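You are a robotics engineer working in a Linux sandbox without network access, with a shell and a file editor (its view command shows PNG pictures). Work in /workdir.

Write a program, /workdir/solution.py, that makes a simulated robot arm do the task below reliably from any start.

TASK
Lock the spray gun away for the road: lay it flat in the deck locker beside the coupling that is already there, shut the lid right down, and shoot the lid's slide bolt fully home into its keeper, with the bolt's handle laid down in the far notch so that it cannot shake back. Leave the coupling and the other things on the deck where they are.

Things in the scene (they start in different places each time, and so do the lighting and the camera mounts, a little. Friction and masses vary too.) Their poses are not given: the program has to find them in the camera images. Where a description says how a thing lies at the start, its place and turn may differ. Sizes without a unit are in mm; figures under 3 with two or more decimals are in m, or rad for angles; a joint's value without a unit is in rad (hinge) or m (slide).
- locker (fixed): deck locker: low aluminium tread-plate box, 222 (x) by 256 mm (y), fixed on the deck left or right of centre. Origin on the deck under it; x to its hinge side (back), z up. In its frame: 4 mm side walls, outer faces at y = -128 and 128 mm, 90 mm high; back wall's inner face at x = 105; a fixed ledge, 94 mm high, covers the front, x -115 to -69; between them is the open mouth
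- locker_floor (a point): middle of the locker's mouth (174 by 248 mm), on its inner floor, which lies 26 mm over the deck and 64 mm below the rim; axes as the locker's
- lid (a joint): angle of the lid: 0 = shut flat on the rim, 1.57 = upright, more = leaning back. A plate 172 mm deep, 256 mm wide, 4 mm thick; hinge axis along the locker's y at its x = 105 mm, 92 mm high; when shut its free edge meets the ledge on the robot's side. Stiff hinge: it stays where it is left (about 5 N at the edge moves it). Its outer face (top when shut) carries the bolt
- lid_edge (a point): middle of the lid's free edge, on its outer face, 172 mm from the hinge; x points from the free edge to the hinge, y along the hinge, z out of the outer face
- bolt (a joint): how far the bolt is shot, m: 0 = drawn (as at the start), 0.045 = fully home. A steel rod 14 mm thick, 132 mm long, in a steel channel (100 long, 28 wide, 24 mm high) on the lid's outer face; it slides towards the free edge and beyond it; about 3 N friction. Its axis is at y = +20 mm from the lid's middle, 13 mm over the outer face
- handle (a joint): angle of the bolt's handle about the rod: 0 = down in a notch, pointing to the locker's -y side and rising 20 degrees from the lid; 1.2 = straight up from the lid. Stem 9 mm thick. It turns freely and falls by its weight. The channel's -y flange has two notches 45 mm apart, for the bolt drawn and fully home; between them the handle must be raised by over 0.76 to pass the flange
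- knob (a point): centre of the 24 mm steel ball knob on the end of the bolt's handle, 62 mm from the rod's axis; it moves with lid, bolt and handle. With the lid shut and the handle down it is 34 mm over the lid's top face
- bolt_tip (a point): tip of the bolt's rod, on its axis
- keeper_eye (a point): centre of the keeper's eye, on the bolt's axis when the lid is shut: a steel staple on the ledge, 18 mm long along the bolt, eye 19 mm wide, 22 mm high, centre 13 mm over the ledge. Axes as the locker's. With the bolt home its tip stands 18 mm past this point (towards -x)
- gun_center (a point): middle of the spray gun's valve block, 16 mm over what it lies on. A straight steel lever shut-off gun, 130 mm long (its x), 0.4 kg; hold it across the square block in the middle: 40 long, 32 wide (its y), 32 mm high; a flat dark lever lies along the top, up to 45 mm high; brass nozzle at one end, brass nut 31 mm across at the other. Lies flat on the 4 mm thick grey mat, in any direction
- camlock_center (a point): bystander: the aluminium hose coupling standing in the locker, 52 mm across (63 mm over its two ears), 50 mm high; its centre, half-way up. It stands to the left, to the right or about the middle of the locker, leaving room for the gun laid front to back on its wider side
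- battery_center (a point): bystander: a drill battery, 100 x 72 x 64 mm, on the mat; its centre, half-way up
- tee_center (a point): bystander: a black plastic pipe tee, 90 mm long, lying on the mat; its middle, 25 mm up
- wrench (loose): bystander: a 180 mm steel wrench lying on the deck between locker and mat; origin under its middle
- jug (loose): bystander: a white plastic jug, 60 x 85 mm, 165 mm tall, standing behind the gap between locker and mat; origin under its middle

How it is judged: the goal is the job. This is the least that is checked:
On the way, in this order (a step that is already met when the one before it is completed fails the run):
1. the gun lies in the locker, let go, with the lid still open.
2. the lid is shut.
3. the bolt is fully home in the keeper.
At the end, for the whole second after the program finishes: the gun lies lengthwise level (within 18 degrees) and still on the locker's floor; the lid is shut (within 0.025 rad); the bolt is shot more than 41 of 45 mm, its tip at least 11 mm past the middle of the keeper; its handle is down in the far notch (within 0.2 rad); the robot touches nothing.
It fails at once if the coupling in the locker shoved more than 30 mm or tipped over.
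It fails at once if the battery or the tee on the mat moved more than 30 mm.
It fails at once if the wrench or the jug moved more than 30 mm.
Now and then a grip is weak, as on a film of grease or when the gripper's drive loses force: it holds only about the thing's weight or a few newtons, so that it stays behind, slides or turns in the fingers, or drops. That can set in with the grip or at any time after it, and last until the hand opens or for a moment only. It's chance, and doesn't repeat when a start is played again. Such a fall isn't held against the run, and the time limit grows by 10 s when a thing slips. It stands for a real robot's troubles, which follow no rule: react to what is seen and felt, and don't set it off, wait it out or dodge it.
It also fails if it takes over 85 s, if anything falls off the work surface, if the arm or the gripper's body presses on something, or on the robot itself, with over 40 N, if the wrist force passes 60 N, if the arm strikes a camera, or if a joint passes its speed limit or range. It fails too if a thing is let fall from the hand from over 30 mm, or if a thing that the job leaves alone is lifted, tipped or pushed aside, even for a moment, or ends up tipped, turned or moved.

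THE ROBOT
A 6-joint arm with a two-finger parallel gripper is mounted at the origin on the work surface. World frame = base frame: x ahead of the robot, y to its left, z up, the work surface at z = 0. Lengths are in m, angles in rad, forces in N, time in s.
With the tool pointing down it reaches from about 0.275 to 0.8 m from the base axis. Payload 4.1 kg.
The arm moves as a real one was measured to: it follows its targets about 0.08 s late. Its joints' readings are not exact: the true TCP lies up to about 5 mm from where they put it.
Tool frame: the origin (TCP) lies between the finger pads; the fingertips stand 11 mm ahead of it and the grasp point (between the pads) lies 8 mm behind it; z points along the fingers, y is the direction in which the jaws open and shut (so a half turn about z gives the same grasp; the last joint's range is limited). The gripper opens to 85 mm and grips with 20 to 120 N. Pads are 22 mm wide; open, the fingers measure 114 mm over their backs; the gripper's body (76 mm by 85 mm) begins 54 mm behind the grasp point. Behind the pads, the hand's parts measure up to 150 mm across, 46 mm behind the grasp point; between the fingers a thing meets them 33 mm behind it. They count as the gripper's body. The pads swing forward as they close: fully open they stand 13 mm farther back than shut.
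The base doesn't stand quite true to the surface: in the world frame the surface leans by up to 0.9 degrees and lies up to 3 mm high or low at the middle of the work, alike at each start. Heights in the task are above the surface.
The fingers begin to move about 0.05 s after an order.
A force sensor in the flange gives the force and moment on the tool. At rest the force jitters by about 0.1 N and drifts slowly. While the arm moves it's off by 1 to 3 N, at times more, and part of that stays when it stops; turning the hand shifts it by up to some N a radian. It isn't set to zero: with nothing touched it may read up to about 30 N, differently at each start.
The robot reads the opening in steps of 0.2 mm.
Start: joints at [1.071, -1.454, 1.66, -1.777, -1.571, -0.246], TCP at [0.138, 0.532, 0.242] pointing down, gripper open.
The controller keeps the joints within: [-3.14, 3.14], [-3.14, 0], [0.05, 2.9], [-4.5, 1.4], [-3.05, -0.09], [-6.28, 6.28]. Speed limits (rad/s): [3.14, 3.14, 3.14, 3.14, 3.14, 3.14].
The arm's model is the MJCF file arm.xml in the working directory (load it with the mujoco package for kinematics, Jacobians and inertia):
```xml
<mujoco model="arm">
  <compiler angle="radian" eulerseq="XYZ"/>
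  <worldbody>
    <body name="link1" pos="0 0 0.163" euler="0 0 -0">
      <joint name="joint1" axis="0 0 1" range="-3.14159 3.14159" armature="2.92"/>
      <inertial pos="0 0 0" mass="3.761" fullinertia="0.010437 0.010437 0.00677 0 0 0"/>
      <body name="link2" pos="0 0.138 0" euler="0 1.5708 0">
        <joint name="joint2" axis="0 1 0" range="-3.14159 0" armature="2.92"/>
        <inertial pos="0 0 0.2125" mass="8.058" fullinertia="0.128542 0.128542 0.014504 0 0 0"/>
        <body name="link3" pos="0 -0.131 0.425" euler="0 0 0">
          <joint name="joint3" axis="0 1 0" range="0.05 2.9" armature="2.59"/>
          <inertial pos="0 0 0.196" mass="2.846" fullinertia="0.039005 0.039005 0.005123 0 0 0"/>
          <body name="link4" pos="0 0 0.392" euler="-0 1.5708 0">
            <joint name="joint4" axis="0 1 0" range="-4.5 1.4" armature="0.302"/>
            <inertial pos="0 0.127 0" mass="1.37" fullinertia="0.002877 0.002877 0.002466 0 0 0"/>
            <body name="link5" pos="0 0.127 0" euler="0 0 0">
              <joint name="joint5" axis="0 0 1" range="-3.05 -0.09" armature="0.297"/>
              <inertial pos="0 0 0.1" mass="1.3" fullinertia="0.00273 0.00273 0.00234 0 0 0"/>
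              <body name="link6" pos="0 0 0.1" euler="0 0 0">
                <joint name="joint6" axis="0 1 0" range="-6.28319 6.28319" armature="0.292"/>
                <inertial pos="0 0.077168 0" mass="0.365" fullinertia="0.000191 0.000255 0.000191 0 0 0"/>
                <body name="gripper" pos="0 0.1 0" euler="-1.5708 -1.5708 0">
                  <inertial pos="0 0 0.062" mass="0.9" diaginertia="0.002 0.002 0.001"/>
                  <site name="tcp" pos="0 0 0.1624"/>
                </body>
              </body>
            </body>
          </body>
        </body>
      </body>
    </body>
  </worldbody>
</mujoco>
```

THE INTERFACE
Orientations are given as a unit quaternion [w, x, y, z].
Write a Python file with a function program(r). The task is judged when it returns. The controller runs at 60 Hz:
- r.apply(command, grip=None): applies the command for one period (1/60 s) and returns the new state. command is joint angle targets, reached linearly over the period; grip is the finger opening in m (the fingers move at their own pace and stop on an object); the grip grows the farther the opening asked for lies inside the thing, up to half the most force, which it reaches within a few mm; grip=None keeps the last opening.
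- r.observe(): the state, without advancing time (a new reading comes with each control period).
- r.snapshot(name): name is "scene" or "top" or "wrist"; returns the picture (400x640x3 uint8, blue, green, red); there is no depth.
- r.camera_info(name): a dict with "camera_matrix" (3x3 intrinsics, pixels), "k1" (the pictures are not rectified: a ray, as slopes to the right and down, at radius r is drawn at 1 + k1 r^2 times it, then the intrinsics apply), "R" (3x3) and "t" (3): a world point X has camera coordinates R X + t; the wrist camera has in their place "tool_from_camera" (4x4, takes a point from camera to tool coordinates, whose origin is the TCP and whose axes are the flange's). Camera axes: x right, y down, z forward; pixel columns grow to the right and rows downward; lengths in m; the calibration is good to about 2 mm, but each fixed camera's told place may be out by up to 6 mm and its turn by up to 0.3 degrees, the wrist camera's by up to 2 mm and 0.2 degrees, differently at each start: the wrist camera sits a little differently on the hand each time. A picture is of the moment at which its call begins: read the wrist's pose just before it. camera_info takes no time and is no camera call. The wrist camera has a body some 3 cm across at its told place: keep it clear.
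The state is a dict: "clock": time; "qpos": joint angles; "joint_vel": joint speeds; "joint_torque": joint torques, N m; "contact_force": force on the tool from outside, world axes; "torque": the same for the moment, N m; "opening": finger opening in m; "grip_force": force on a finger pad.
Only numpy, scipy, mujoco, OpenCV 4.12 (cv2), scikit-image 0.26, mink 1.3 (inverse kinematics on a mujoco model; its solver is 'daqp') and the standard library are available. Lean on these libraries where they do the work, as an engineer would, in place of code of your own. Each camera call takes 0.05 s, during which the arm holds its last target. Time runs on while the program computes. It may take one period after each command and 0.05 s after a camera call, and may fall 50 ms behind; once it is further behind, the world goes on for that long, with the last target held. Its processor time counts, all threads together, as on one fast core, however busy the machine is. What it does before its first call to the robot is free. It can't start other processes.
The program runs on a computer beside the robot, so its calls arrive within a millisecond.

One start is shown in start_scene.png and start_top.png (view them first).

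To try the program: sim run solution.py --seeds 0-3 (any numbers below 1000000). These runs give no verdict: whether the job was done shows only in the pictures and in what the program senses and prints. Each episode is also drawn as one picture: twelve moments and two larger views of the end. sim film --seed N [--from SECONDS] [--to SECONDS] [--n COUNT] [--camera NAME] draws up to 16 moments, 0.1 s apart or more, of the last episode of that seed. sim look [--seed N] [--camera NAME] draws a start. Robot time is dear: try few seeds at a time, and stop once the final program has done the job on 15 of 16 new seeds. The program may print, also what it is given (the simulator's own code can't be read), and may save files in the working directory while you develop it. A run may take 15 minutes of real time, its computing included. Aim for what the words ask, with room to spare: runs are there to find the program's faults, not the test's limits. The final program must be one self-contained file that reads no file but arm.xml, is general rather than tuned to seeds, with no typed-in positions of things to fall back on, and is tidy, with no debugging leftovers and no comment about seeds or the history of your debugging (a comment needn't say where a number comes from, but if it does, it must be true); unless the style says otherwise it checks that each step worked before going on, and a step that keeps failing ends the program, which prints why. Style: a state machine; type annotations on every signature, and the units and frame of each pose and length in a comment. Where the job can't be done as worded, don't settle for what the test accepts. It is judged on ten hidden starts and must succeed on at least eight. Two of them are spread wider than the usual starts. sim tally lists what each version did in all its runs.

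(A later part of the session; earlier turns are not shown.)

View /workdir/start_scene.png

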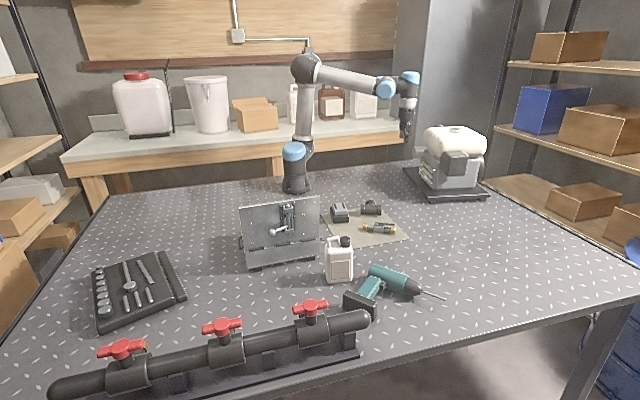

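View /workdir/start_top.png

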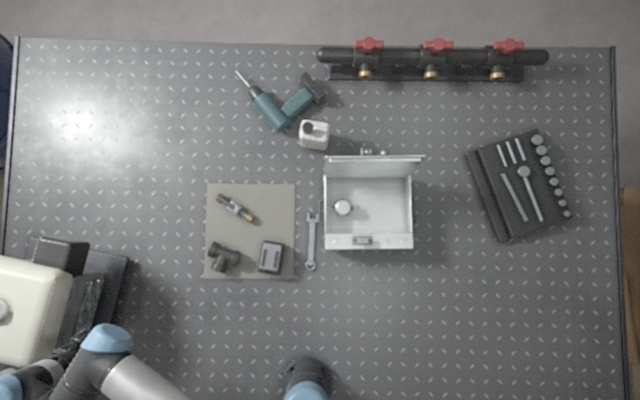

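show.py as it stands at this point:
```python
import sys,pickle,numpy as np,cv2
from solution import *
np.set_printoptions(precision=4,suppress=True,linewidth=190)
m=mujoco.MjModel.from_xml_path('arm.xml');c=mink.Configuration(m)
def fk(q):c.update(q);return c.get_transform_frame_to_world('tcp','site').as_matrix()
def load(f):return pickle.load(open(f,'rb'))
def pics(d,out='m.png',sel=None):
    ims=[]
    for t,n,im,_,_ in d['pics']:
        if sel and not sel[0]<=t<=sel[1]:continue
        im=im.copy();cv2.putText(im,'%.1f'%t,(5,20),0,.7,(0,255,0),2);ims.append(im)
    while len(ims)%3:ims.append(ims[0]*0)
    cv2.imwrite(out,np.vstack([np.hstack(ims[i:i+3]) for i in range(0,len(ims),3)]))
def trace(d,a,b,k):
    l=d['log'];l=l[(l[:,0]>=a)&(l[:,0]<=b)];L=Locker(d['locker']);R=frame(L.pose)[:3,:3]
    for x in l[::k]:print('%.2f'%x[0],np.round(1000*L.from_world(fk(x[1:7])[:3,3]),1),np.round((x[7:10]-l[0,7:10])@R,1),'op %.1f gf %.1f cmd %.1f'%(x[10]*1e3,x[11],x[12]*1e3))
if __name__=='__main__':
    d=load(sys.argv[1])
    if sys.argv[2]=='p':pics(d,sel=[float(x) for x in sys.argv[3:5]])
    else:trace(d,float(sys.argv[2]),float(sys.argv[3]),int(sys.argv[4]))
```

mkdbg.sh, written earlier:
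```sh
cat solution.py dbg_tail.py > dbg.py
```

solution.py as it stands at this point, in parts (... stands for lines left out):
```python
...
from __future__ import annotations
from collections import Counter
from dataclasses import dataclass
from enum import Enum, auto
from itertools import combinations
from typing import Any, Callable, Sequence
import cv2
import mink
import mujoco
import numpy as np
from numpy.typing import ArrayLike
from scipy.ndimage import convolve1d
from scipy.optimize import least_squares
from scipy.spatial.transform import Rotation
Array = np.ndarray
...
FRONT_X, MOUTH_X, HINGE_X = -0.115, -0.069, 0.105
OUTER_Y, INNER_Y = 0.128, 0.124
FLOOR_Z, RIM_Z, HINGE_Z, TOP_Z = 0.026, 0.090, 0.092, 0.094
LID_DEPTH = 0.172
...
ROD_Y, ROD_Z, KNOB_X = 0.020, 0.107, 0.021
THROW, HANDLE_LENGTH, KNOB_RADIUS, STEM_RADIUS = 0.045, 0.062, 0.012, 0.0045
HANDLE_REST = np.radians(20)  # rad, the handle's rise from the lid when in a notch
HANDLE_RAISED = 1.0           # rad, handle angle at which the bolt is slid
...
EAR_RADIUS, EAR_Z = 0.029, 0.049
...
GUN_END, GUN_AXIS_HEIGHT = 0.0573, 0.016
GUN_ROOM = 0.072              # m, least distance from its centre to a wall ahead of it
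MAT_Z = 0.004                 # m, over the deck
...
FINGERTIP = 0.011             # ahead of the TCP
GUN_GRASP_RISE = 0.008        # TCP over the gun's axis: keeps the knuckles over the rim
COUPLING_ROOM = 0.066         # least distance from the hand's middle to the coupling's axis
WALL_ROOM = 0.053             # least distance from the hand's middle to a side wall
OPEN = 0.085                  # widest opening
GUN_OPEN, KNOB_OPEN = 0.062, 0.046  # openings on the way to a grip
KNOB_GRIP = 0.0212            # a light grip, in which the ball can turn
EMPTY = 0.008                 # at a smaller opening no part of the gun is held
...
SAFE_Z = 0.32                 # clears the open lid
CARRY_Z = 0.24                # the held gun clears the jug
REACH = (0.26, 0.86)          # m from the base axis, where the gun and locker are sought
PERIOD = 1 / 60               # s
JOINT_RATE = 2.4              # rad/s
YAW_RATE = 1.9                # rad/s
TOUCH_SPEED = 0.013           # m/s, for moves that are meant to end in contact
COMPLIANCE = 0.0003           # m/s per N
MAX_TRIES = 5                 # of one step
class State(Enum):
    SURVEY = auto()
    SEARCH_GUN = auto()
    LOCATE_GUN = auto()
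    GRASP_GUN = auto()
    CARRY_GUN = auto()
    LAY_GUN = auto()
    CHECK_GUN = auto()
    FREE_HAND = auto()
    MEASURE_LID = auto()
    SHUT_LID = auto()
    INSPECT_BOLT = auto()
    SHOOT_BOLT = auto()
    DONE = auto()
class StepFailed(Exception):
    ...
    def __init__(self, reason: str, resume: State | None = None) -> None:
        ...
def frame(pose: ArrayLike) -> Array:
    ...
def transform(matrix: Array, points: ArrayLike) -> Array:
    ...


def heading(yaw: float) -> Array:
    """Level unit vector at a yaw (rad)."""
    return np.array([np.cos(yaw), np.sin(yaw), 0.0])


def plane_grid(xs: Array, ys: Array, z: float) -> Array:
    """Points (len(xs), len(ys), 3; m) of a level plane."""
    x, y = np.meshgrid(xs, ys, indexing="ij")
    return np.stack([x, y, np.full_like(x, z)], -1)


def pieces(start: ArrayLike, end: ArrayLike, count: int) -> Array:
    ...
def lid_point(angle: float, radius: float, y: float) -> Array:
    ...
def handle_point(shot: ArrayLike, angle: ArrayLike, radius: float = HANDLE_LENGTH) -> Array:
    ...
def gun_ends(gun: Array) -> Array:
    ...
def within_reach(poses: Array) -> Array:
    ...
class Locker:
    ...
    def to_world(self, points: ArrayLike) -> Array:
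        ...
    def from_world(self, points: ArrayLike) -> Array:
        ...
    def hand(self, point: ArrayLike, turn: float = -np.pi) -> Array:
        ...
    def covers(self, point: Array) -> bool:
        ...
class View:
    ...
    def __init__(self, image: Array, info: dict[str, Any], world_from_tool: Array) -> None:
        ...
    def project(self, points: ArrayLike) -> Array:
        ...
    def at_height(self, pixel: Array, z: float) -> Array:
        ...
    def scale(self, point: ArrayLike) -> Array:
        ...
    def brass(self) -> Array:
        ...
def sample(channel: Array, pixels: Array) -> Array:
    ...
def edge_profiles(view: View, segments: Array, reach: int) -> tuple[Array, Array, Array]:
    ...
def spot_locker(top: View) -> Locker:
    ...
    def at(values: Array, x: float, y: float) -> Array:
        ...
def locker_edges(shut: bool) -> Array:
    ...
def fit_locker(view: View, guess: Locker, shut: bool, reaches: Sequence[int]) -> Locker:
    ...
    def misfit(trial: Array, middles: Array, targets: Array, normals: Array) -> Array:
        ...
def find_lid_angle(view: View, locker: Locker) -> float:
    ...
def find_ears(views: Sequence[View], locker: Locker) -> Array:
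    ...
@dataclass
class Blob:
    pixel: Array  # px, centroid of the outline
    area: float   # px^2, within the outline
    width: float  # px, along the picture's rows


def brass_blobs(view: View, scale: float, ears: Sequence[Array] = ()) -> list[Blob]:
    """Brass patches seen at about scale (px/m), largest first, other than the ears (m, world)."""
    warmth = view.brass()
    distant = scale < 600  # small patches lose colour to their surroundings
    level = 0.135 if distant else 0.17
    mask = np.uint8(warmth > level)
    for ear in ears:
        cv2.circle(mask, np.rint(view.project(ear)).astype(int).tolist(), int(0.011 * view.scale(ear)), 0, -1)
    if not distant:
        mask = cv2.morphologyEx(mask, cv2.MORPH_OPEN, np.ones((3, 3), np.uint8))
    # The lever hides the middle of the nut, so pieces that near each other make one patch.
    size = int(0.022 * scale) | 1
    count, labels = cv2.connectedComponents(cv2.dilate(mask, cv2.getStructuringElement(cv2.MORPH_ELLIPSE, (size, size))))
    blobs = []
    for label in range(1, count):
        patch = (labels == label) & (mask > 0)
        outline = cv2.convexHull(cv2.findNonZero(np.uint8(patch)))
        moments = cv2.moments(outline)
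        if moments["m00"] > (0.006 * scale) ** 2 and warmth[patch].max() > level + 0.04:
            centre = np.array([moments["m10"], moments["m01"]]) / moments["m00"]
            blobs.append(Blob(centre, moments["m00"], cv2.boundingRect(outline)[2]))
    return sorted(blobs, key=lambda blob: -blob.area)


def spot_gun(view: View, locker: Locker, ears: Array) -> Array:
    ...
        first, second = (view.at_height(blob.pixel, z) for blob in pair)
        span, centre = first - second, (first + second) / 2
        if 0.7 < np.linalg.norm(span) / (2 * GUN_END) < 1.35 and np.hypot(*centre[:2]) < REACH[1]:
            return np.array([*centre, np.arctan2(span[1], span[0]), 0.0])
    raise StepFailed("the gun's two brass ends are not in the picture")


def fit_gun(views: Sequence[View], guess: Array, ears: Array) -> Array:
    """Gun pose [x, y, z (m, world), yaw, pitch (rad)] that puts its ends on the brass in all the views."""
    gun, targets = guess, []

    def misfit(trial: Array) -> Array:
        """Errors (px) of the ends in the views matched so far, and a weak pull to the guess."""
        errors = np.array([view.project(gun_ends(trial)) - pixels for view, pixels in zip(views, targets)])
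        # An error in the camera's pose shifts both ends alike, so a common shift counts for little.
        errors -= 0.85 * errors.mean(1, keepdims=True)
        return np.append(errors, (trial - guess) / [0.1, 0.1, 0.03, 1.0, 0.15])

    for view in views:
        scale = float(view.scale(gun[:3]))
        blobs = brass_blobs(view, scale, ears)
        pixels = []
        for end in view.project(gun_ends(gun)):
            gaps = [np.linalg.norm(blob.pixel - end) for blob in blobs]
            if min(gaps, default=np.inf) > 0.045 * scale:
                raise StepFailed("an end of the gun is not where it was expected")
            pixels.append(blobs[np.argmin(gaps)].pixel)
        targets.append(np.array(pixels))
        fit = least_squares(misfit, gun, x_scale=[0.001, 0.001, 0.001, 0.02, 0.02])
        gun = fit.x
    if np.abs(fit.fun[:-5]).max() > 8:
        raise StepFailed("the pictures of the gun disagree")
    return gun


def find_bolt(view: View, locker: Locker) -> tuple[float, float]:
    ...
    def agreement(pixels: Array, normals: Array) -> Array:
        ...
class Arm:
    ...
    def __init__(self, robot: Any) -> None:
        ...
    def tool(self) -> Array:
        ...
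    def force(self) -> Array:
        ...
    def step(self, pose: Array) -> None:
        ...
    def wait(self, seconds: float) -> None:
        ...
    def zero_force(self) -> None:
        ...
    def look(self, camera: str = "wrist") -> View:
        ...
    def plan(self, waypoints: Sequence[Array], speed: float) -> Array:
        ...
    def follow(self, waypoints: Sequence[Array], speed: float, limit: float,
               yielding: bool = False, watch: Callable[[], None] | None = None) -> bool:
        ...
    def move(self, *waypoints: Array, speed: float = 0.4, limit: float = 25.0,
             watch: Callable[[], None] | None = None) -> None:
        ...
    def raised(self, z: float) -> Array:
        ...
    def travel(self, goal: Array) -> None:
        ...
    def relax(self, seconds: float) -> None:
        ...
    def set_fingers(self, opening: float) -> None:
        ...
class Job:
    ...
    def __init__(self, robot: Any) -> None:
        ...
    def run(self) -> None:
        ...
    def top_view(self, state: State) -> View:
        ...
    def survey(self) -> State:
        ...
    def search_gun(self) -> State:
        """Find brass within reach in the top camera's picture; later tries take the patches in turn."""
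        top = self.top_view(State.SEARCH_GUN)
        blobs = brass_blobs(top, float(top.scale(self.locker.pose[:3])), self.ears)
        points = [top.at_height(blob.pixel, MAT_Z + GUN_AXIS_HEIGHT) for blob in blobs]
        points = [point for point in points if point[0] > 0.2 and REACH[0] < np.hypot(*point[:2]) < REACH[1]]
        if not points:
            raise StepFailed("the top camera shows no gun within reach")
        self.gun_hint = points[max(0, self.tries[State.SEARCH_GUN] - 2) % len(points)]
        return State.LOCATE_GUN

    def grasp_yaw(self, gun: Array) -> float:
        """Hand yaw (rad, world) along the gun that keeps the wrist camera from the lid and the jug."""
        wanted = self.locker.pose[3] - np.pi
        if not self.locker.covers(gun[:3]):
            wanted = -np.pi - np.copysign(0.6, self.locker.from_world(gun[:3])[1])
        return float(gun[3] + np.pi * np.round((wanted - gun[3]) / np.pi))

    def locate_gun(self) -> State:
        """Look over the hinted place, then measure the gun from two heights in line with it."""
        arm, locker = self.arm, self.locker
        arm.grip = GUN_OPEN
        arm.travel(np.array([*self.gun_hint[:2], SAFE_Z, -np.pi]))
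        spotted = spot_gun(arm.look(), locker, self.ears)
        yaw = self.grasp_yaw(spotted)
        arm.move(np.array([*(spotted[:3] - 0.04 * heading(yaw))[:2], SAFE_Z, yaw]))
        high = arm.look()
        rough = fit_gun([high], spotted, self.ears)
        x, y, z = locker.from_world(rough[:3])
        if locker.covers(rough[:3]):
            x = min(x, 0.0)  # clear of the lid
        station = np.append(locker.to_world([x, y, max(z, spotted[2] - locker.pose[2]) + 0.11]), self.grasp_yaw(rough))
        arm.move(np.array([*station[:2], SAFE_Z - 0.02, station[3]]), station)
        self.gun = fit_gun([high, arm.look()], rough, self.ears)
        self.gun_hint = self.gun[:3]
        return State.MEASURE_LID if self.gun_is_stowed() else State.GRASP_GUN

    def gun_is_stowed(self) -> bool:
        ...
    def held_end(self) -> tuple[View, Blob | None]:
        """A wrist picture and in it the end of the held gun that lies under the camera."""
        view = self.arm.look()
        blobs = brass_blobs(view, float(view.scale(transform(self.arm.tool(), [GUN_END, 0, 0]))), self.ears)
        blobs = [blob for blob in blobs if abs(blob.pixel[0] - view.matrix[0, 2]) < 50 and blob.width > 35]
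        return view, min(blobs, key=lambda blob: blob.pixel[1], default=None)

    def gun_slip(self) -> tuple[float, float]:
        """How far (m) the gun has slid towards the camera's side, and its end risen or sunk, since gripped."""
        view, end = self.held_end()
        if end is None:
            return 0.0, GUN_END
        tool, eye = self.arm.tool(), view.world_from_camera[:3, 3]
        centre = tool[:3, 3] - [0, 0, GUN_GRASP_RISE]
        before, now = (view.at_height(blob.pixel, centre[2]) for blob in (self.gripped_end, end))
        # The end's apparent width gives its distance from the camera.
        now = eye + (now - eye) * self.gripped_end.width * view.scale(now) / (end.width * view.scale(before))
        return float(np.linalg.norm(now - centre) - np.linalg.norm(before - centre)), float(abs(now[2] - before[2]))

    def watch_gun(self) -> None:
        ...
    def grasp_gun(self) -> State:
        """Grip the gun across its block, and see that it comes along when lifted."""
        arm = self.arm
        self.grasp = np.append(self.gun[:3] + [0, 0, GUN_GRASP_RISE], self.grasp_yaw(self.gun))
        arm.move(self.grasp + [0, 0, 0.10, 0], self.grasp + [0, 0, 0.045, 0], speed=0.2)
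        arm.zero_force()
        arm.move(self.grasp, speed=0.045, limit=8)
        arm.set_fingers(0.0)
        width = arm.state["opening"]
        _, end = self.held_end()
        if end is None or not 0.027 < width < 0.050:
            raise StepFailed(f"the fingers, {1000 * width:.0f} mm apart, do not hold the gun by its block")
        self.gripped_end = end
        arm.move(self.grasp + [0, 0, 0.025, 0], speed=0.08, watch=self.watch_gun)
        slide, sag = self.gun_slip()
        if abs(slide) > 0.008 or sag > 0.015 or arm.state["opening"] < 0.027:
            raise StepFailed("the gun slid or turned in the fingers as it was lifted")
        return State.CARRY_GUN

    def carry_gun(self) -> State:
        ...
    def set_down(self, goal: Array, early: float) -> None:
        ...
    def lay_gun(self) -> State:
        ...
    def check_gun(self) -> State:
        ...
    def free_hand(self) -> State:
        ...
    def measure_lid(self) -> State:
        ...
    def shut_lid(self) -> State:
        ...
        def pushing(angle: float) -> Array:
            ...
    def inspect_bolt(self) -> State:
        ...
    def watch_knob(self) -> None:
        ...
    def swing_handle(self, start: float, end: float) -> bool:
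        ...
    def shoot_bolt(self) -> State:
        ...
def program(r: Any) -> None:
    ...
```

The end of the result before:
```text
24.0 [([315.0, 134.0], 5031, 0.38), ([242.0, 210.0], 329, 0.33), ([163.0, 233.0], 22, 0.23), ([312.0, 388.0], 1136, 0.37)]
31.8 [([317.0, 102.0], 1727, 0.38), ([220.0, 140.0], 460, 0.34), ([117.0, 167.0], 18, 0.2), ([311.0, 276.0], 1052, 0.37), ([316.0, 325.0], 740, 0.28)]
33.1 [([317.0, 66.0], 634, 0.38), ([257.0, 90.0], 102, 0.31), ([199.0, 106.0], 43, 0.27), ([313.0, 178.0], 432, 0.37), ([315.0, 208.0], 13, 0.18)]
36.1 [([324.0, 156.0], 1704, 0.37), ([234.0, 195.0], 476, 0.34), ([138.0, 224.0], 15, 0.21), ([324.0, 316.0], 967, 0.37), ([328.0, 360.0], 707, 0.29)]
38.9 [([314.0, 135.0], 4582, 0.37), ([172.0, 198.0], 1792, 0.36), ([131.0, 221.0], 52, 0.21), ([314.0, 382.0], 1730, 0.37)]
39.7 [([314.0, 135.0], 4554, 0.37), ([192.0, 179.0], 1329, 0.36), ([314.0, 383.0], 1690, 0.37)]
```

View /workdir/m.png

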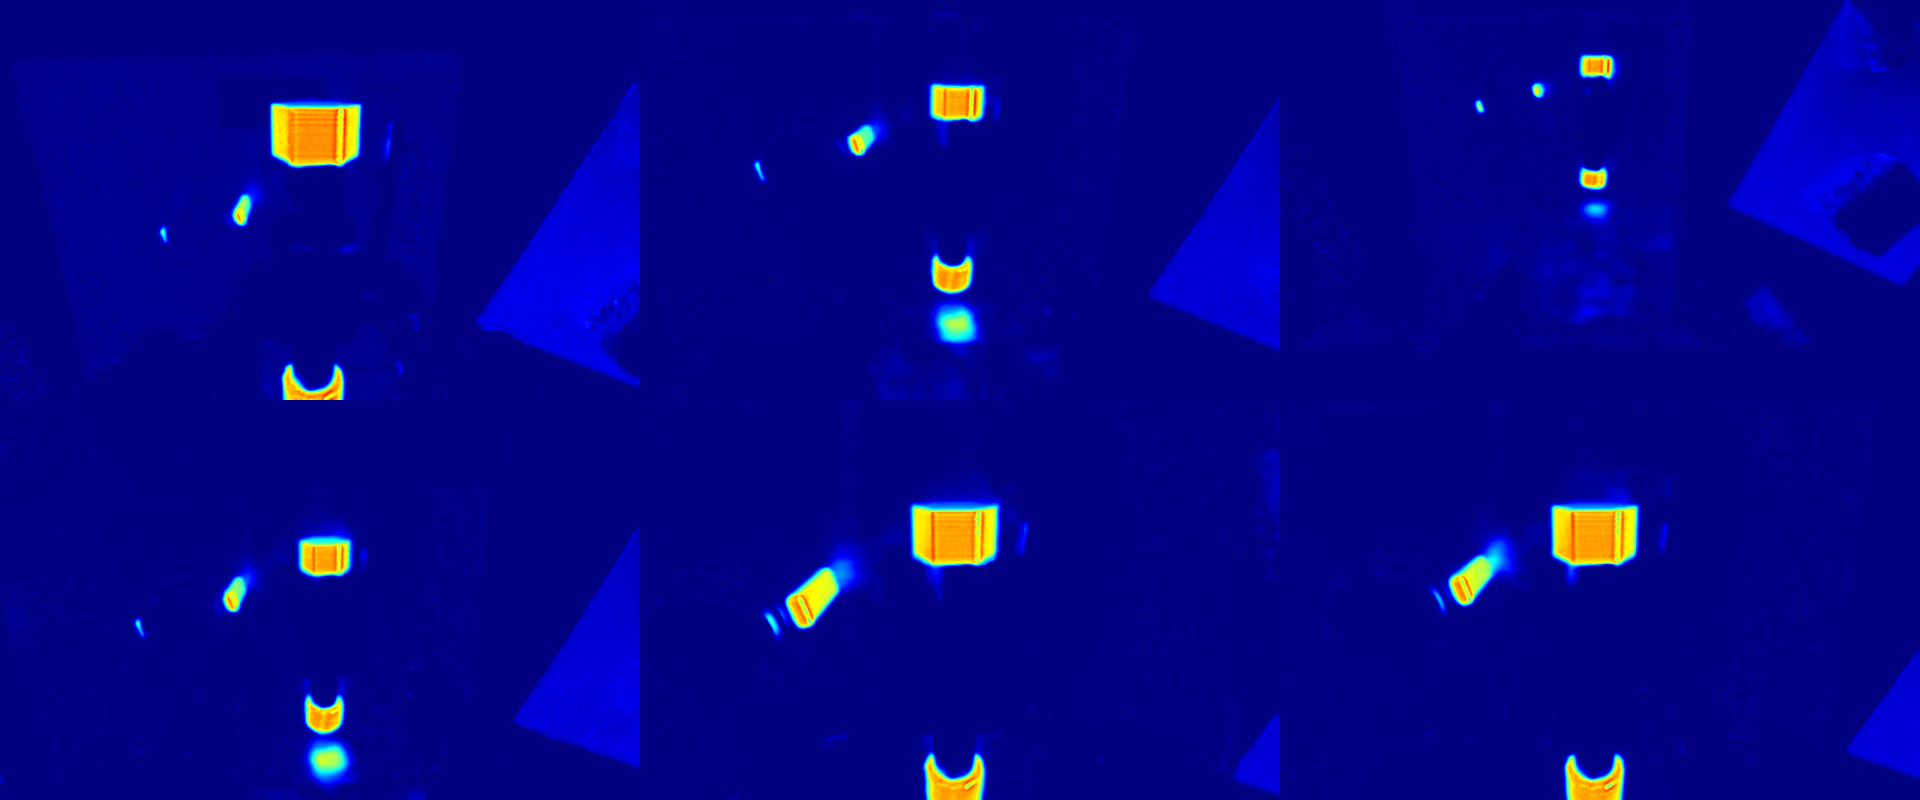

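```bash
cd /workdir; cp solution.py old.py; python - <<'E'
s=open('solution.py').read()
def rep(a,b):
    global s
    assert s.count(a)==1,a
    s=s.replace(a,b)
i=s.index("    for ear in ears:\n");j=s.index("    # The lever hides")
s=s[:i]+'''    for ear in ears:
        foot, head = np.rint(view.project([ear - [0, 0, EAR_Z - FLOOR_Z], ear + [0, 0, 0.008]])).astype(int).tolist()
        cv2.line(mask, foot, head, 0, int(0.020 * view.scale(ear)))
    if not distant:
        mask = cv2.morphologyEx(mask, cv2.MORPH_OPEN, np.ones((3, 3), np.uint8))
        # Reflections in the aluminium are blurred; only brass itself has a sharp outline.
        smooth = cv2.GaussianBlur(warmth, (0, 0), 1.0)
        steepness = cv2.magnitude(cv2.Sobel(smooth, -1, 1, 0), cv2.Sobel(smooth, -1, 0, 1)) / 8
        mask[steepness < 0.03] = 0
'''+s[j:]
rep("warmth[patch].max() > level + 0.04","warmth[patch].max() > level + 0.03")
open('solution.py','w').write(s)
E
cat > t7.py <<'E'
from show import *
import glob,old
o=[]
for f in sorted(glob.glob('data/r_*')):
  d=load(f)
  for p in d['pics']:
    if p[1]!='wrist':continue
    T=fk(p[4]);v=View(p[2],p[3],T)
    l=d['log'];st=l[min(np.searchsorted(l[:,0],p[0]-.02),len(l)-1)]
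    sc=2940 if st[12]==0 and st[10]>.008 else 409/(T[2,3]+.1)
    A=brass_blobs(v,sc,d['ears']);B=old.brass_blobs(v,sc,d['ears'])
    sig=lambda X:[(b.pixel.round().tolist(),b.width) for b in X]
    if len(A)!=len(B) or any(min(np.linalg.norm(a.pixel-b.pixel)+abs(a.width-b.width) for b in B)>2 for a in A):print(f,round(p[0],1),'\n  new',sig(A),'\n  old',sig(B))
E
python t7.py
```

```text
data/r_420_-288.pkl 15.8 
  new [([370.0, 153.0], 31), ([347.0, 247.0], 27)] 
  old [([370.0, 153.0], 31), ([348.0, 247.0], 28), ([47.0, 175.0], 13)]
data/r_420_-288.pkl 16.9 
  new [([319.0, 42.0], 31), ([317.0, 154.0], 28)] 
  old [([319.0, 42.0], 31), ([317.0, 154.0], 29), ([4.0, 129.0], 10)]
data/r_420_-288.pkl 18.1 
  new [([322.0, 102.0], 54), ([320.0, 276.0], 41)] 
  old [([322.0, 102.0], 54), ([327.0, 277.0], 57)]
data/r_420_-288.pkl 20.8 
  new [([315.0, 134.0], 89), ([313.0, 382.0], 64)] 
  old [([315.0, 134.0], 89), ([324.0, 383.0], 99)]
data/r_420_-288.pkl 24.0 
  new [([315.0, 134.0], 89), ([312.0, 383.0], 60)] 
  old [([302.0, 146.0], 119), ([312.0, 383.0], 60)]
data/r_420_-288.pkl 31.8 
  new [([317.0, 102.0], 53), ([311.0, 273.0], 40)] 
  old [([313.0, 295.0], 40), ([317.0, 102.0], 53)]
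data/r_420_-288.pkl 33.9 
  new [([314.0, 94.0], 32), ([317.0, 204.0], 26)] 
  old [([318.0, 213.0], 26), ([314.0, 94.0], 32)]
data/r_420_-288.pkl 36.1 
  new [([324.0, 157.0], 50), ([324.0, 313.0], 37)] 
  old [([326.0, 333.0], 39), ([324.0, 156.0], 50)]
data/r_420_-288.pkl 38.9 
  new [([314.0, 134.0], 85), ([314.0, 377.0], 59)] 
  old [([314.0, 134.0], 85), ([314.0, 377.0], 59), ([166.0, 197.0], 70)]
data/r_420_-288.pkl 39.7 
  new [([314.0, 134.0], 85), ([314.0, 377.0], 58)] 
  old [([286.0, 141.0], 164), ([314.0, 377.0], 58)]
data/r_420_-288.pkl 44.8 
  new [([314.0, 86.0], 32), ([317.0, 197.0], 26)] 
  old [([318.0, 206.0], 26), ([314.0, 86.0], 32)]
data/r_420_-288.pkl 46.9 
  new [([324.0, 157.0], 50), ([323.0, 313.0], 38)] 
  old [([325.0, 333.0], 39), ([324.0, 156.0], 50)]
data/r_420_-288.pkl 49.7 
  new [([314.0, 134.0], 85), ([314.0, 377.0], 59)] 
  old [([314.0, 134.0], 85), ([314.0, 377.0], 59), ([181.0, 192.0], 67)]
data/r_420_-288.pkl 50.5 
  new [([314.0, 134.0], 85), ([314.0, 378.0], 58)] 
  old [([288.0, 141.0], 155), ([314.0, 378.0], 58)]
data/r_420_-288.pkl 55.6 
  new [([313.0, 86.0], 32), ([317.0, 197.0], 26)] 
  old [([318.0, 206.0], 26), ([313.0, 86.0], 32)]
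data/r_420_-288.pkl 57.7 
  new [([324.0, 156.0], 50), ([324.0, 313.0], 37)] 
  old [([325.0, 333.0], 38), ([324.0, 156.0], 50)]
data/r_420_-288.pkl 60.5 
  new [([314.0, 134.0], 85), ([314.0, 377.0], 59)] 
  old [([268.0, 157.0], 205), ([314.0, 377.0], 59)]
data/r_420_-288.pkl 61.4 
  new [([314.0, 134.0], 85), ([314.0, 378.0], 58)] 
  old [([292.0, 140.0], 146), ([314.0, 378.0], 58)]
data/r_496_245.pkl 19.3 
  new [([310.0, 135.0], 51), ([310.0, 298.0], 38)] 
  old [([310.0, 135.0], 51), ([310.0, 298.0], 38), ([277.0, 370.0], 17)]
data/r_552_277.pkl 12.2 
  new [([323.0, 97.0], 85), ([316.0, 373.0], 85)] 
  old [([323.0, 375.0], 131), ([323.0, 97.0], 85)]
data/r_552_277.pkl 13.0 
  new [([324.0, 97.0], 84), ([313.0, 369.0], 87)] 
  old [([325.0, 375.0], 137), ([324.0, 97.0], 84)]
data/r_552_277.pkl 19.0 
  new [([322.0, 102.0], 52), ([321.0, 278.0], 41)] 
  old [([320.0, 103.0], 53), ([321.0, 277.0], 41)]
data/r_552_277.pkl 21.7 
  new [([340.0, 131.0], 89), ([332.0, 381.0], 62)] 
  old [([336.0, 132.0], 92), ([332.0, 381.0], 62)]
data/r_552_277.pkl 30.0 
  new [([341.0, 134.0], 91), ([331.0, 382.0], 61)] 
  old [([337.0, 135.0], 94), ([331.0, 382.0], 61)]
```

```bash
cd /workdir; mkdir -p keep; mv data/r_* keep; sh mkdbg.sh
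mk(){ cat dbg.py > $1.py; cat >> $1.py <<E
def inject(t,g,marks):
    for name,a,b,v in $2:
        m=[x for x,n in marks if n==name]
        if m and a<t-m[0]<b and g<v: return v
    return g
_gg=Job.grasp_gun
def _g2(self):
    if self.tries[State.GRASP_GUN]==1: self.gun[:3]+=$3*heading(self.grasp_yaw(self.gun))-[0,0,$4]
    return _gg(self)
Job.grasp_gun=_g2
E
}
mk i1 "[('carry_gun',0.8,1.5,.03192)]" 0.014 0
mk i2 "[('carry_gun',0.8,1.3,.03182)]" -0.016 0.004
mk i3 "[('carry_gun',0.8,1.3,.03182)]" 0.016 0.004
sim run i1.py --seeds 101 > o1 & sim run i2.py --seeds 105 >o2 & sim run i3.py --seeds 106 >o3 &  wait; cat o1 o2 o3
```

```text
seed 101: ran (52.53 s, 0.12 s of it while the program computed)
  peaks (forces smoothed over 0.04 s; joint_speed as a share of its limit): {'wrist_N': 20.11, 'joint_speed': 0.69}
  printed:
    4.5 survey (array([ 0.4207, -0.2882,  0.007 ,  0.058 ]), array([ 0.005, -0.039]), array([0.024, 0.049]))
    9.0 locate_gun [0.4288 0.2044 0.0186 2.1552 0.0232]
    12.6 gun_slip [-0.001   0.0037]
    12.6 grasp_gun (0.030751, 60)
    14.3 s: CARRY_GUN failed: the gun slipped out of the fingers
    14.9 free_hand 
    18.7 locate_gun [ 0.3055 -0.0606  0.0219 -1.6161 -0.0188]
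    22.2 gun_slip [0.0001 0.    ]
    22.2 grasp_gun (0.030590000000000003, 60)
    24.3 carry_gun 
    24.5 gun_slip [-0.0002  0.0018]
    29.3 lay_gun 
    31.2 check_gun (array([0.024 , 0.0498, 0.0373]), array([ 0.0063, -0.0146]))
    32.2 measure_lid 1.68
    38.4 shut_lid 0.0
    40.9 inspect_bolt [-0.0005  0.04  ]
    49.8 shoot_bolt 
    51.2 inspect_bolt [0.0443 0.04  ]
    51.2 s: the gun is stowed, the lid shut and the bolt home.
    data/r_417_-288.pkl
seed 101 drawn, picture: /workdir/pics/film_24_101.png
1 run
seed 105: ran (44.08 s, 0.2 s of it while the program computed)
  peaks (forces smoothed over 0.04 s; joint_speed as a share of its limit): {'wrist_N': 19.39, 'joint_speed': 0.59}
  printed:
    4.6 survey (array([0.5459, 0.2132, 0.0007, 0.0121]), array([ 0.042, -0.019]), array([0.012, 0.059]))
    8.6 locate_gun [ 0.5457 -0.2682  0.0231 -2.4879  0.0425]
    12.2 gun_slip [0. 0.]
    12.2 grasp_gun (0.030751, 60)
    15.2 carry_gun 
    15.4 gun_slip [-0.0002  0.0032]
    21.3 lay_gun 
    23.1 check_gun (array([-0.0085,  0.0621,  0.0265]), array([ 0.157, -0.05 ]))
    24.1 measure_lid 1.52
    30.0 shut_lid 0.0
    32.5 inspect_bolt [0.0009 0.02  ]
    41.4 shoot_bolt 
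    42.7 inspect_bolt [0.0457 0.02  ]
    42.7 s: the gun is stowed, the lid shut and the bolt home.
    data/r_542_209.pkl
seed 105 drawn, picture: /workdir/pics/film_25_105.png
1 run
seed 106: ran (54.7 s, 0.13 s of it while the program computed)
  peaks (forces smoothed over 0.04 s; joint_speed as a share of its limit): {'wrist_N': 2.94, 'joint_speed': 0.61}
  printed:
    4.6 survey (array([ 0.5396, -0.1902,  0.0045, -0.0151]), array([ 0.022, -0.062]), array([0.012 , 0.0375]))
    10.4 s: LOCATE_GUN failed: an end of the gun is not where it was expected
    21.1 s: LOCATE_GUN failed: an end of the gun is not where it was expected
    31.9 s: LOCATE_GUN failed: an end of the gun is not where it was expected
    42.6 s: LOCATE_GUN failed: an end of the gun is not where it was expected
    53.4 s: LOCATE_GUN failed: an end of the gun is not where it was expected
    Giving up after 5 tries of SEARCH_GUN. Last: LOCATE_GUN failed: an end of the gun is not where it was expected
    data/r_539_-190.pkl
seed 106 drawn, picture: /workdir/pics/film_26_106.png
1 run
```

```bash
cd /workdir; python - <<'E'
from show import *
import old
o=[]
for f,a,b in (('data/r_539_-190.pkl',5,11),('data/r_542_209.pkl',15,24)):
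    d=load(f);o+=[p for p in d['pics'] if a<p[0]<b]
for p in list(o):
    v=View(p[2],p[3],fk(p[4]));o.append((p[0],0,cv2.applyColorMap(np.uint8(np.clip(v.brass()*500,0,255)),cv2.COLORMAP_JET),0,0))
    sc=409/(fk(p[4])[2,3]+.11);print(p[0],[(b.pixel.round(),b.width) for b in brass_blobs(v,sc)],[(b.pixel.round(),b.width) for b in old.brass_blobs(v,sc)])
pics(dict(pics=o))
E
```

View /workdir/m.png

```text
5.75 [(array([322., 143.]), 25), (array([407., 200.]), 14)] [(array([322., 143.]), 25), (array([406., 200.]), 14), (array([ 94., 172.]), 13)]
7.6333 [(array([330.,  44.]), 27), (array([321., 157.]), 25)] [(array([330.,  44.]), 27), (array([321., 157.]), 25)]
10.4167 [(array([325., 105.]), 44)] [(array([325., 105.]), 44)]
15.3667 [(array([328.,  89.]), 87), (array([330., 369.]), 63), (array([186., 255.]), 17), (array([260., 264.]), 9)] [(array([328.,  89.]), 87), (array([330., 369.]), 63), (array([186., 255.]), 17), (array([260., 264.]), 9)]
21.8 [(array([339., 239.]), 42), (array([311.,  69.]), 50), (array([244., 247.]), 17), (array([153., 232.]), 21)] [(array([339., 239.]), 42), (array([311.,  69.]), 50), (array([244., 247.]), 17), (array([153., 232.]), 21)]
23.1333 [(array([330., 134.]), 27), (array([314.,  19.]), 31), (array([269., 141.]), 9), (array([212., 129.]), 7)] [(array([330., 134.]), 27), (array([314.,  19.]), 31), (array([269., 141.]), 9), (array([212., 129.]), 7)]
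```

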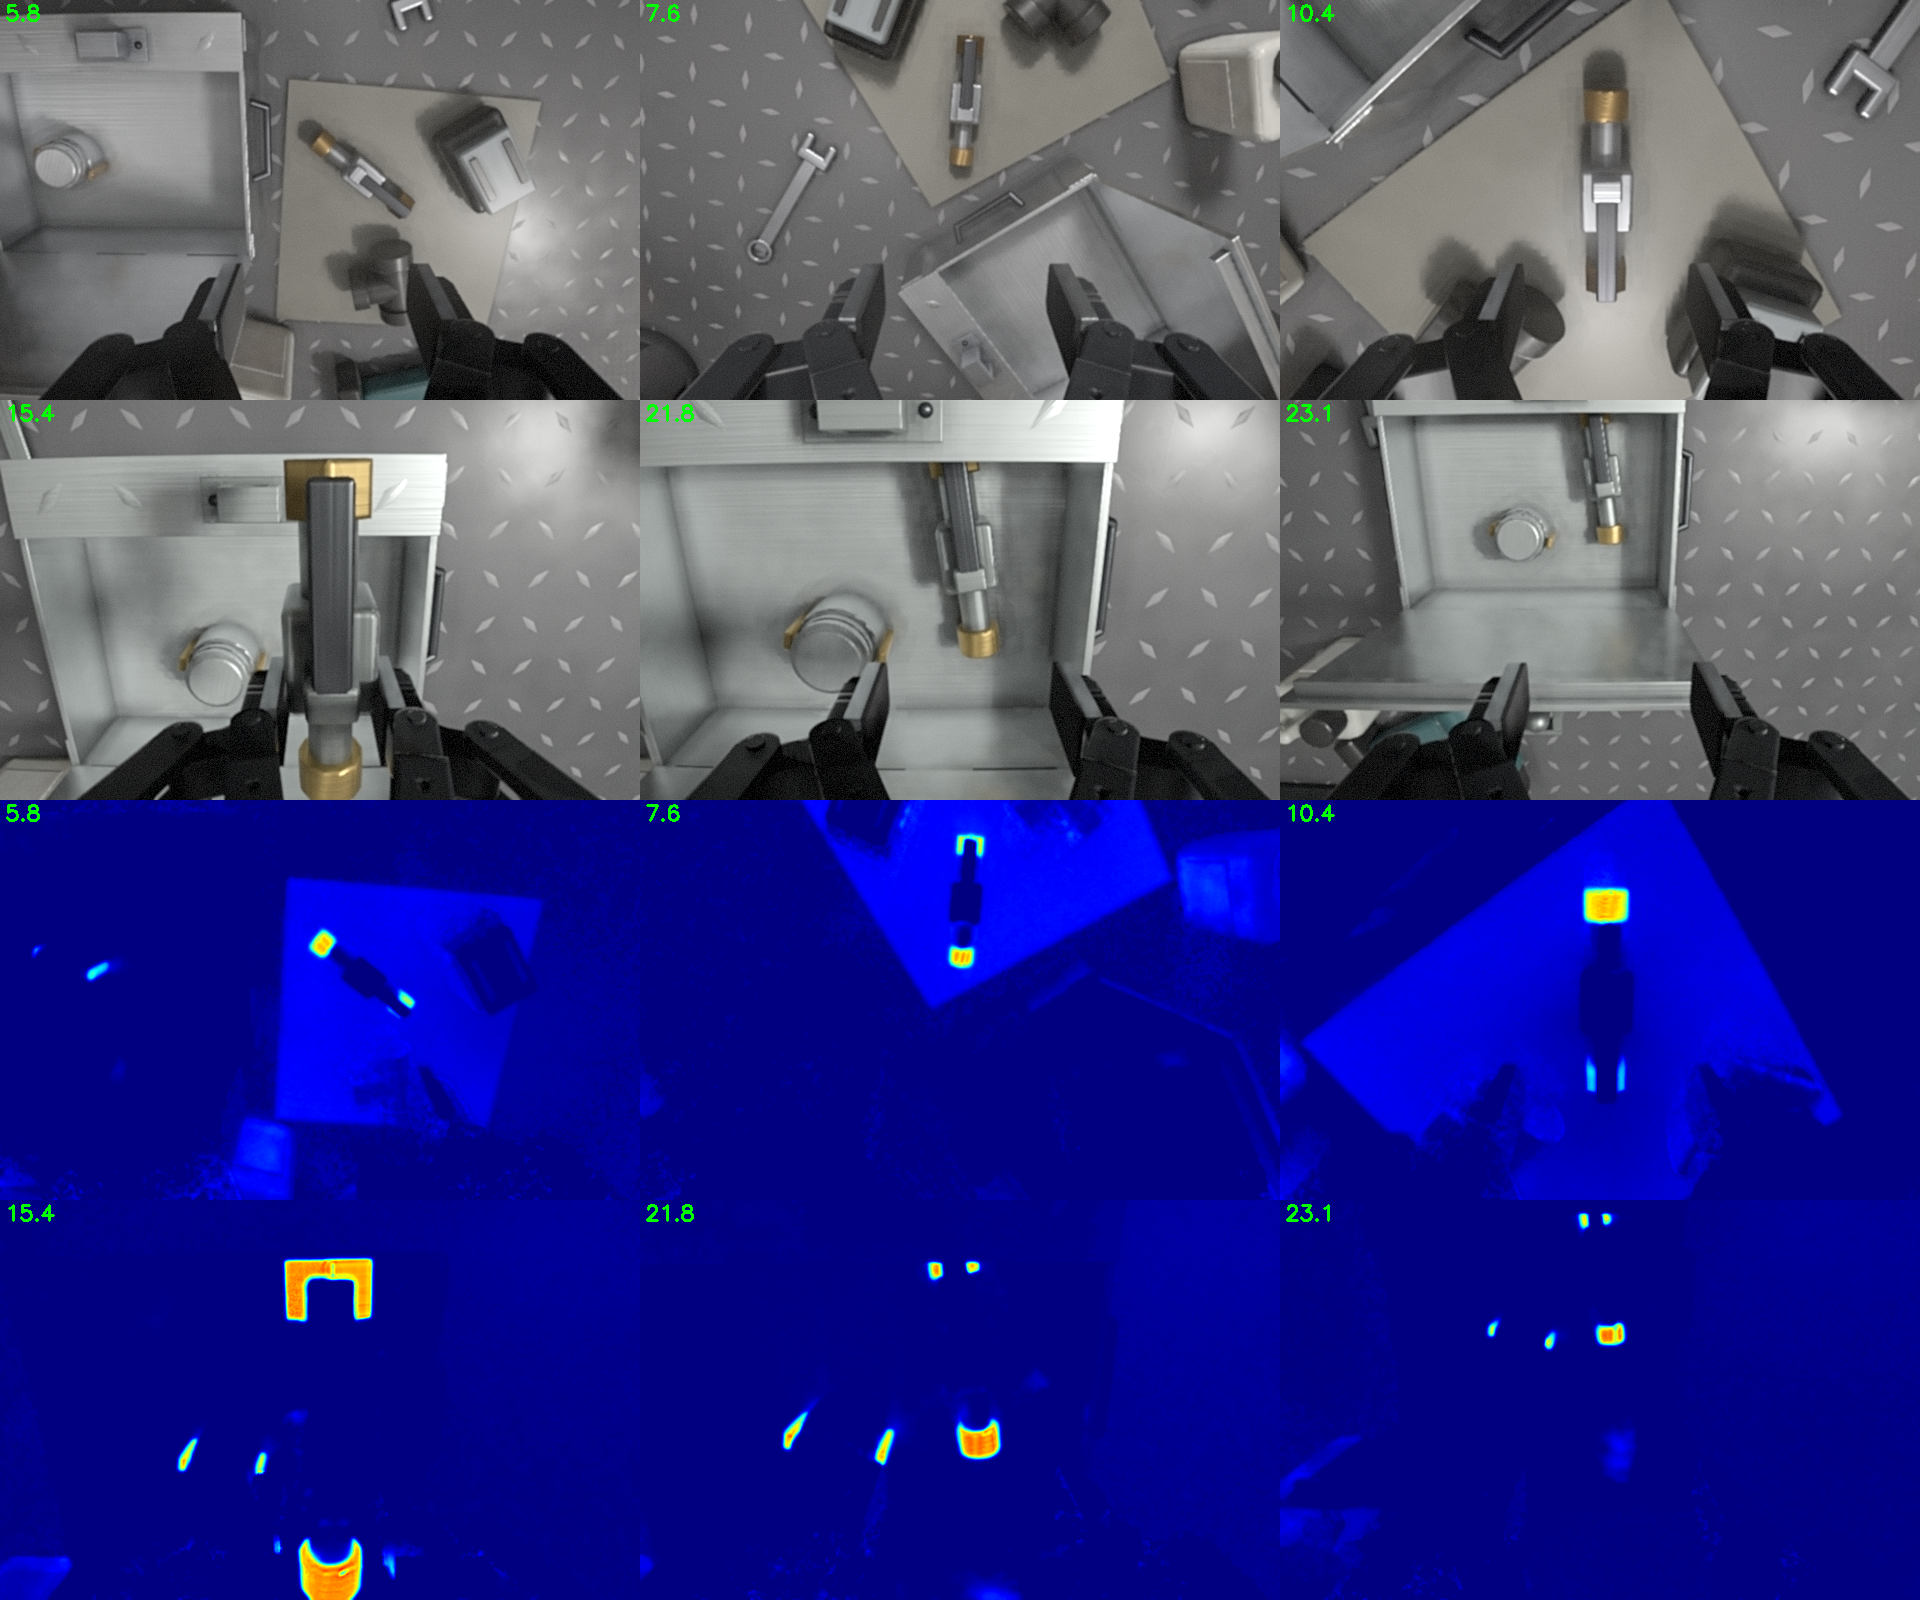

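```bash
cd /workdir; cp solution.py old.py; python - <<'E'
s=open('solution.py').read()
def rep(a,b):
    global s
    assert s.count(a)==1,a
    s=s.replace(a,b)
def between(a,b,new):
    global s
    i=s.index(a);j=s.index(b,i);s=s[:i]+new+s[j:]
between("def brass_blobs(","def fit_gun(",'''def gun_brass(view: View, ears: Array) -> Array:
    """The view's brass map with the coupling's ears (m, world) painted out."""
    warmth = view.brass()
    for ear in ears:
        foot, head = view.project([ear - [0, 0, EAR_Z - FLOOR_Z], ear + [0, 0, 0.008]]).astype(int).tolist()
        cv2.line(warmth, foot, head, 0, int(0.020 * view.scale(ear)))
    return warmth


def brass_blobs(warmth: Array, scale: float, ground: float, contrast: float) -> list[Blob]:
    """Patches of a brass map, seen at scale (px/m), that stand about contrast over ground; largest first."""
    mask = np.uint8(warmth > ground + 0.42 * contrast)
    if scale > 600:
        mask = cv2.morphologyEx(mask, cv2.MORPH_OPEN, np.ones((3, 3), np.uint8))
        # Reflections in the aluminium are blurred; only brass itself has a sharp outline.
        smooth = cv2.GaussianBlur(warmth, (0, 0), 1.0)
        steepness = cv2.magnitude(cv2.Sobel(smooth, -1, 1, 0), cv2.Sobel(smooth, -1, 0, 1)) / 8
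        mask[steepness < 0.09 * contrast] = 0
    # The lever hides the middle of the nut, so pieces that near each other make one patch.
    size = int(0.022 * scale) | 1
    count, labels = cv2.connectedComponents(cv2.dilate(mask, np.ones((size, size), np.uint8)))
    blobs = []
    for label in range(1, count):
        patch = (labels == label) & (mask > 0)
        outline = cv2.convexHull(cv2.findNonZero(np.uint8(patch)))
        moments = cv2.moments(outline)
        if moments["m00"] > (0.006 * scale) ** 2 and warmth[patch].max() > ground + 0.52 * contrast:
            centre = np.array([moments["m10"], moments["m01"]]) / moments["m00"]
            blobs.append(Blob(centre, moments["m00"], cv2.boundingRect(outline)[2]))
    return sorted(blobs, key=lambda blob: -blob.area)


def brass_near(view: View, warmth: Array, point: Array) -> Blob | None:
    """The brass patch nearest to where a world point (m) is drawn, judged against its own surroundings."""
    pixel, scale = view.project(point), float(view.scale(point))
    radius = 0.04 * scale
    rows, columns = np.ogrid[:warmth.shape[0], :warmth.shape[1]]
    around = warmth[(columns - pixel[0]) ** 2 + (rows - pixel[1]) ** 2 < radius ** 2]
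    if around.size == 0:
        return None
    ground, peak = np.percentile(around, [60, 99.7])
    if peak - ground < 0.08:
        return None
    blobs = [blob for blob in brass_blobs(warmth, scale, ground, peak - ground)
             if np.linalg.norm(blob.pixel - pixel) < radius]
    return min(blobs, key=lambda blob: np.linalg.norm(blob.pixel - pixel), default=None)


def spot_gun(view: View, locker: Locker, ears: Array) -> Array:
    """Rough gun pose [x, y, z (m, world), yaw, pitch (rad)] from one picture of its two brass ends."""
    deck_z = MAT_Z + GUN_AXIS_HEIGHT
    warmth, scale = gun_brass(view, ears), float(view.scale(view.at_height(view.matrix[:2, 2], deck_z)))
    for contrast in (0.32, 0.24, 0.17):  # brass in shade is duller
        for pair in combinations(brass_blobs(warmth, scale, 0.04, contrast)[:5], 2):
            over_locker = locker.covers(view.at_height((pair[0].pixel + pair[1].pixel) / 2, TOP_Z))
            z = locker.pose[2] + FLOOR_Z + GUN_AXIS_HEIGHT if over_locker else deck_z
            first, second = (view.at_height(blob.pixel, z) for blob in pair)
            span, centre = first - second, (first + second) / 2
            if 0.7 < np.linalg.norm(span) / (2 * GUN_END) < 1.35 and np.hypot(*centre[:2]) < REACH[1]:
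                return np.array([*centre, np.arctan2(span[1], span[0]), 0.0])
    raise StepFailed("the gun's two brass ends are not in the picture")


''')
between("        scale = float(view.scale(gun[:3]))","        fit = least_squares(misfit, gun",'''        warmth = gun_brass(view, ears)
        blobs = [brass_near(view, warmth, end) for end in gun_ends(gun)]
        if any(blob is None for blob in blobs):
            raise StepFailed("an end of the gun is not where it was expected")
        targets.append(np.array([blob.pixel for blob in blobs]))
''')
rep("brass_blobs(top, float(top.scale(self.locker.pose[:3])), self.ears)","brass_blobs(gun_brass(top, self.ears), float(top.scale(self.locker.pose[:3])), 0.04, 0.23)")
between("    def grasp_yaw(","        self.gun = fit_gun([high, arm.look()]",'''    def camera_side(self, gun: Array) -> float:
        """Hand yaw (rad, world) that keeps the wrist camera from the lid and the jug at a gun pose."""
        if self.locker.covers(gun[:3]):
            return float(self.locker.pose[3] - np.pi)
        return float(-np.pi - np.copysign(0.6, self.locker.from_world(gun[:3])[1]))

    def locate_gun(self) -> State:
        """Look over the hinted place, then measure the gun from two heights in line with it."""
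        arm, locker = self.arm, self.locker
        arm.grip = GUN_OPEN
        arm.travel(np.array([*self.gun_hint[:2], SAFE_Z, -np.pi]))
        spotted = spot_gun(arm.look(), locker, self.ears)
        yaw = along(spotted[3], self.camera_side(spotted))
        arm.move(np.array([*(spotted[:3] - 0.03 * heading(yaw))[:2], SAFE_Z, yaw]))
        high = arm.look()
        rough = fit_gun([high], spotted, self.ears)
        x, y, z = locker.from_world([*rough[:2], max(rough[2], spotted[2])])
        if locker.covers(rough[:3]):
            x = min(x, 0.0)  # clear of the lid
        height = 0.11 + 0.035 * (self.tries[State.SEARCH_GUN] - 1)  # m: a new search gets a new view
        station = np.append(locker.to_world([x, y, z + height]), along(rough[3], yaw))
        arm.move(np.array([*station[:2], SAFE_Z - 0.02, station[3]]), station)
''')
rep("self.grasp_yaw(self.gun))","along(self.gun[3], arm.pose[3]))")
rep('''def plane_grid(''','''def along(line: float, yaw: float) -> float:
    """Of the yaws (rad) that point either way along a line's yaw, the one nearest to a given yaw."""
    return float(line + np.pi * np.round((yaw - line) / np.pi))


def plane_grid(''')
between("        blobs = brass_blobs(view, float(view.scale(transform(self.arm","    def gun_slip",'''        end = transform(self.arm.tool(), [GUN_END, 0, GUN_GRASP_RISE])
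        return view, brass_near(view, gun_brass(view, self.ears), end)

''')
rep('''has slid towards the camera's side, and its end risen or sunk, since gripped."""''','''is off centre towards the camera's side, and its end has risen or sunk."""''')
rep("np.linalg.norm(now - centre) - np.linalg.norm(before - centre))","np.linalg.norm(now - centre) - GUN_END)")
rep("abs(slide) > 0.008","abs(slide) > 0.010")
open('solution.py','w').write(s)
E
mv data/r_* keep/
cat > t8.py <<'E'
from show import *
import glob,old
for f in sorted(glob.glob('keep/r_*')+glob.glob('data/r_*')):
    d=load(f);V=[View(p[2],p[3],fk(p[4])) for p in d['pics']];T=np.array([p[0] for p in d['pics']]);E=d['ears']
    L=fit_locker(V[1],spot_locker(V[0]),False,(22,12,6,3));print(f)
    for t,n in d['marks']:
        i=np.searchsorted(T,t-.03)
        try:
            if n=='locate_gun':
                g=spot_gun(V[i],L,E);g=fit_gun([V[i+1]],g,E);h=fit_gun(V[i+1:i+3],g,E)
                try:o=old.fit_gun(V[i+1:i+3],g,E)
                except Exception:o=h*np.nan
                print('  loc',round(t,1),h,'hi-dz %.4f'%(g[2]-h[2]),'vs old',h-o)
            if n=='check_gun':
                g=np.r_[L.to_world([.018,L.from_world(fk(d['pics'][i][4])[:3,3])[1],.042]),L.pose[3],0];h=fit_gun([V[i+1],V[i]],g,E);print('  chk',L.from_world(h[:3]),h[4])
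            if n=='gun_slip':
                b=brass_near(V[i],gun_brass(V[i],E),transform(fk(d['pics'][i][4]),[GUN_END,0,.008]));print('  hand',b)
        except StepFailed as e:print('  ',n,t,e)
E
python t8.py
```

```text
keep/r_417_-288.pkl
   locate_gun 4.4917 the gun's two brass ends are not in the picture
  hand Blob(pixel=array([326.2456, 174.8658]), area=4021.5, width=74)
  loc 14.9 [ 0.3055 -0.0606  0.0221 -1.6159 -0.0191] hi-dz -0.0002 vs old [-0.      0.      0.0001  0.0002 -0.0003]
  hand Blob(pixel=array([324.9309, 132.5425]), area=4370.5, width=81)
  hand Blob(pixel=array([325.7436, 132.4815]), area=4259.0, width=80)
  chk [0.024  0.0499 0.0374] -0.021926730203721795
keep/r_420_-288.pkl
   locate_gun 4.5 the gun's two brass ends are not in the picture
  hand Blob(pixel=array([325.9258, 175.183 ]), area=4097.5, width=75)
  loc 14.9 [0.4589 0.0414 0.0211 2.9376 0.0299] hi-dz -0.0003 vs old [-0.0001 -0.0001  0.0014 -0.0021  0.0132]
  hand Blob(pixel=array([314.9747, 132.9768]), area=5167.0, width=90)
  hand Blob(pixel=array([314.9581, 133.6775]), area=5094.0, width=89)
  chk [0.0333 0.0445 0.034 ] 0.011517490080182526
  loc 33.1 [ 0.4509 -0.2425  0.0431 -3.116   0.0348] hi-dz -0.0016 vs old [ 0.0001  0.     -0.0007 -0.0006  0.0001]
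  hand Blob(pixel=array([313.934 , 134.1776]), area=4688.5, width=85)
  loc 43.7 [ 0.4514 -0.2459  0.0426 -3.1165  0.0105] hi-dz -0.0009 vs old [ 0.0001 -0.     -0.0007 -0.0004 -0.0049]
  hand Blob(pixel=array([313.6361, 134.1643]), area=4687.5, width=85)
  loc 54.5 [ 0.4515 -0.2499  0.0432 -3.1147  0.018 ] hi-dz -0.0011 vs old [-0.      0.      0.0003 -0.0005  0.0091]
  hand Blob(pixel=array([313.6042, 134.1177]), area=4677.0, width=85)
keep/r_496_245.pkl
   locate_gun 4.6917 the gun's two brass ends are not in the picture
  hand Blob(pixel=array([325.4234, 139.8368]), area=4611.5, width=83)
  loc 16.1 [ 0.5207  0.2566  0.034  -2.89    0.0099] hi-dz -0.0007 vs old [ 0.0002  0.0012  0.0004 -0.0155  0.0223]
keep/r_539_-190.pkl
  loc 4.6 [ 0.5872  0.0505  0.0232 -2.2149  0.0853] hi-dz -0.0055 vs old [ 0.     -0.0002 -0.001  -0.0022  0.0119]
   locate_gun 13.4 the gun's two brass ends are not in the picture
   locate_gun 24.1333 the gun's two brass ends are not in the picture
   locate_gun 34.8667 the gun's two brass ends are not in the picture
   locate_gun 45.6 the gun's two brass ends are not in the picture
keep/r_542_209.pkl
   locate_gun 4.6167 the gun's two brass ends are not in the picture
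  hand Blob(pixel=array([328.4169,  89.0004]), area=5308.5, width=89)
  hand Blob(pixel=array([327.9759,  88.9789]), area=5103.5, width=87)
  chk [-0.0085  0.0621  0.0243] -0.011016888916037687
keep/r_552_277.pkl
   locate_gun 4.6083 the gun's two brass ends are not in the picture
  hand Blob(pixel=array([323.5864,  96.6768]), area=4918.0, width=86)
  loc 15.4 [ 0.5448 -0.0826  0.019   2.3146 -0.0334] hi-dz 0.0003 vs old [-0.     -0.     -0.0003 -0.0013  0.0021]
  loc 23.6 [ 0.5355 -0.0734  0.0156  2.6079 -0.0137] hi-dz 0.0001 vs old [ 0.     -0.     -0.0005 -0.0018 -0.0069]
  hand Blob(pixel=array([339.8616, 134.5676]), area=5173.0, width=90)
  hand Blob(pixel=array([337.9518, 135.6513]), area=4957.5, width=89)
  chk [0.0118 0.0397 0.0357] 0.012193415733921673
```

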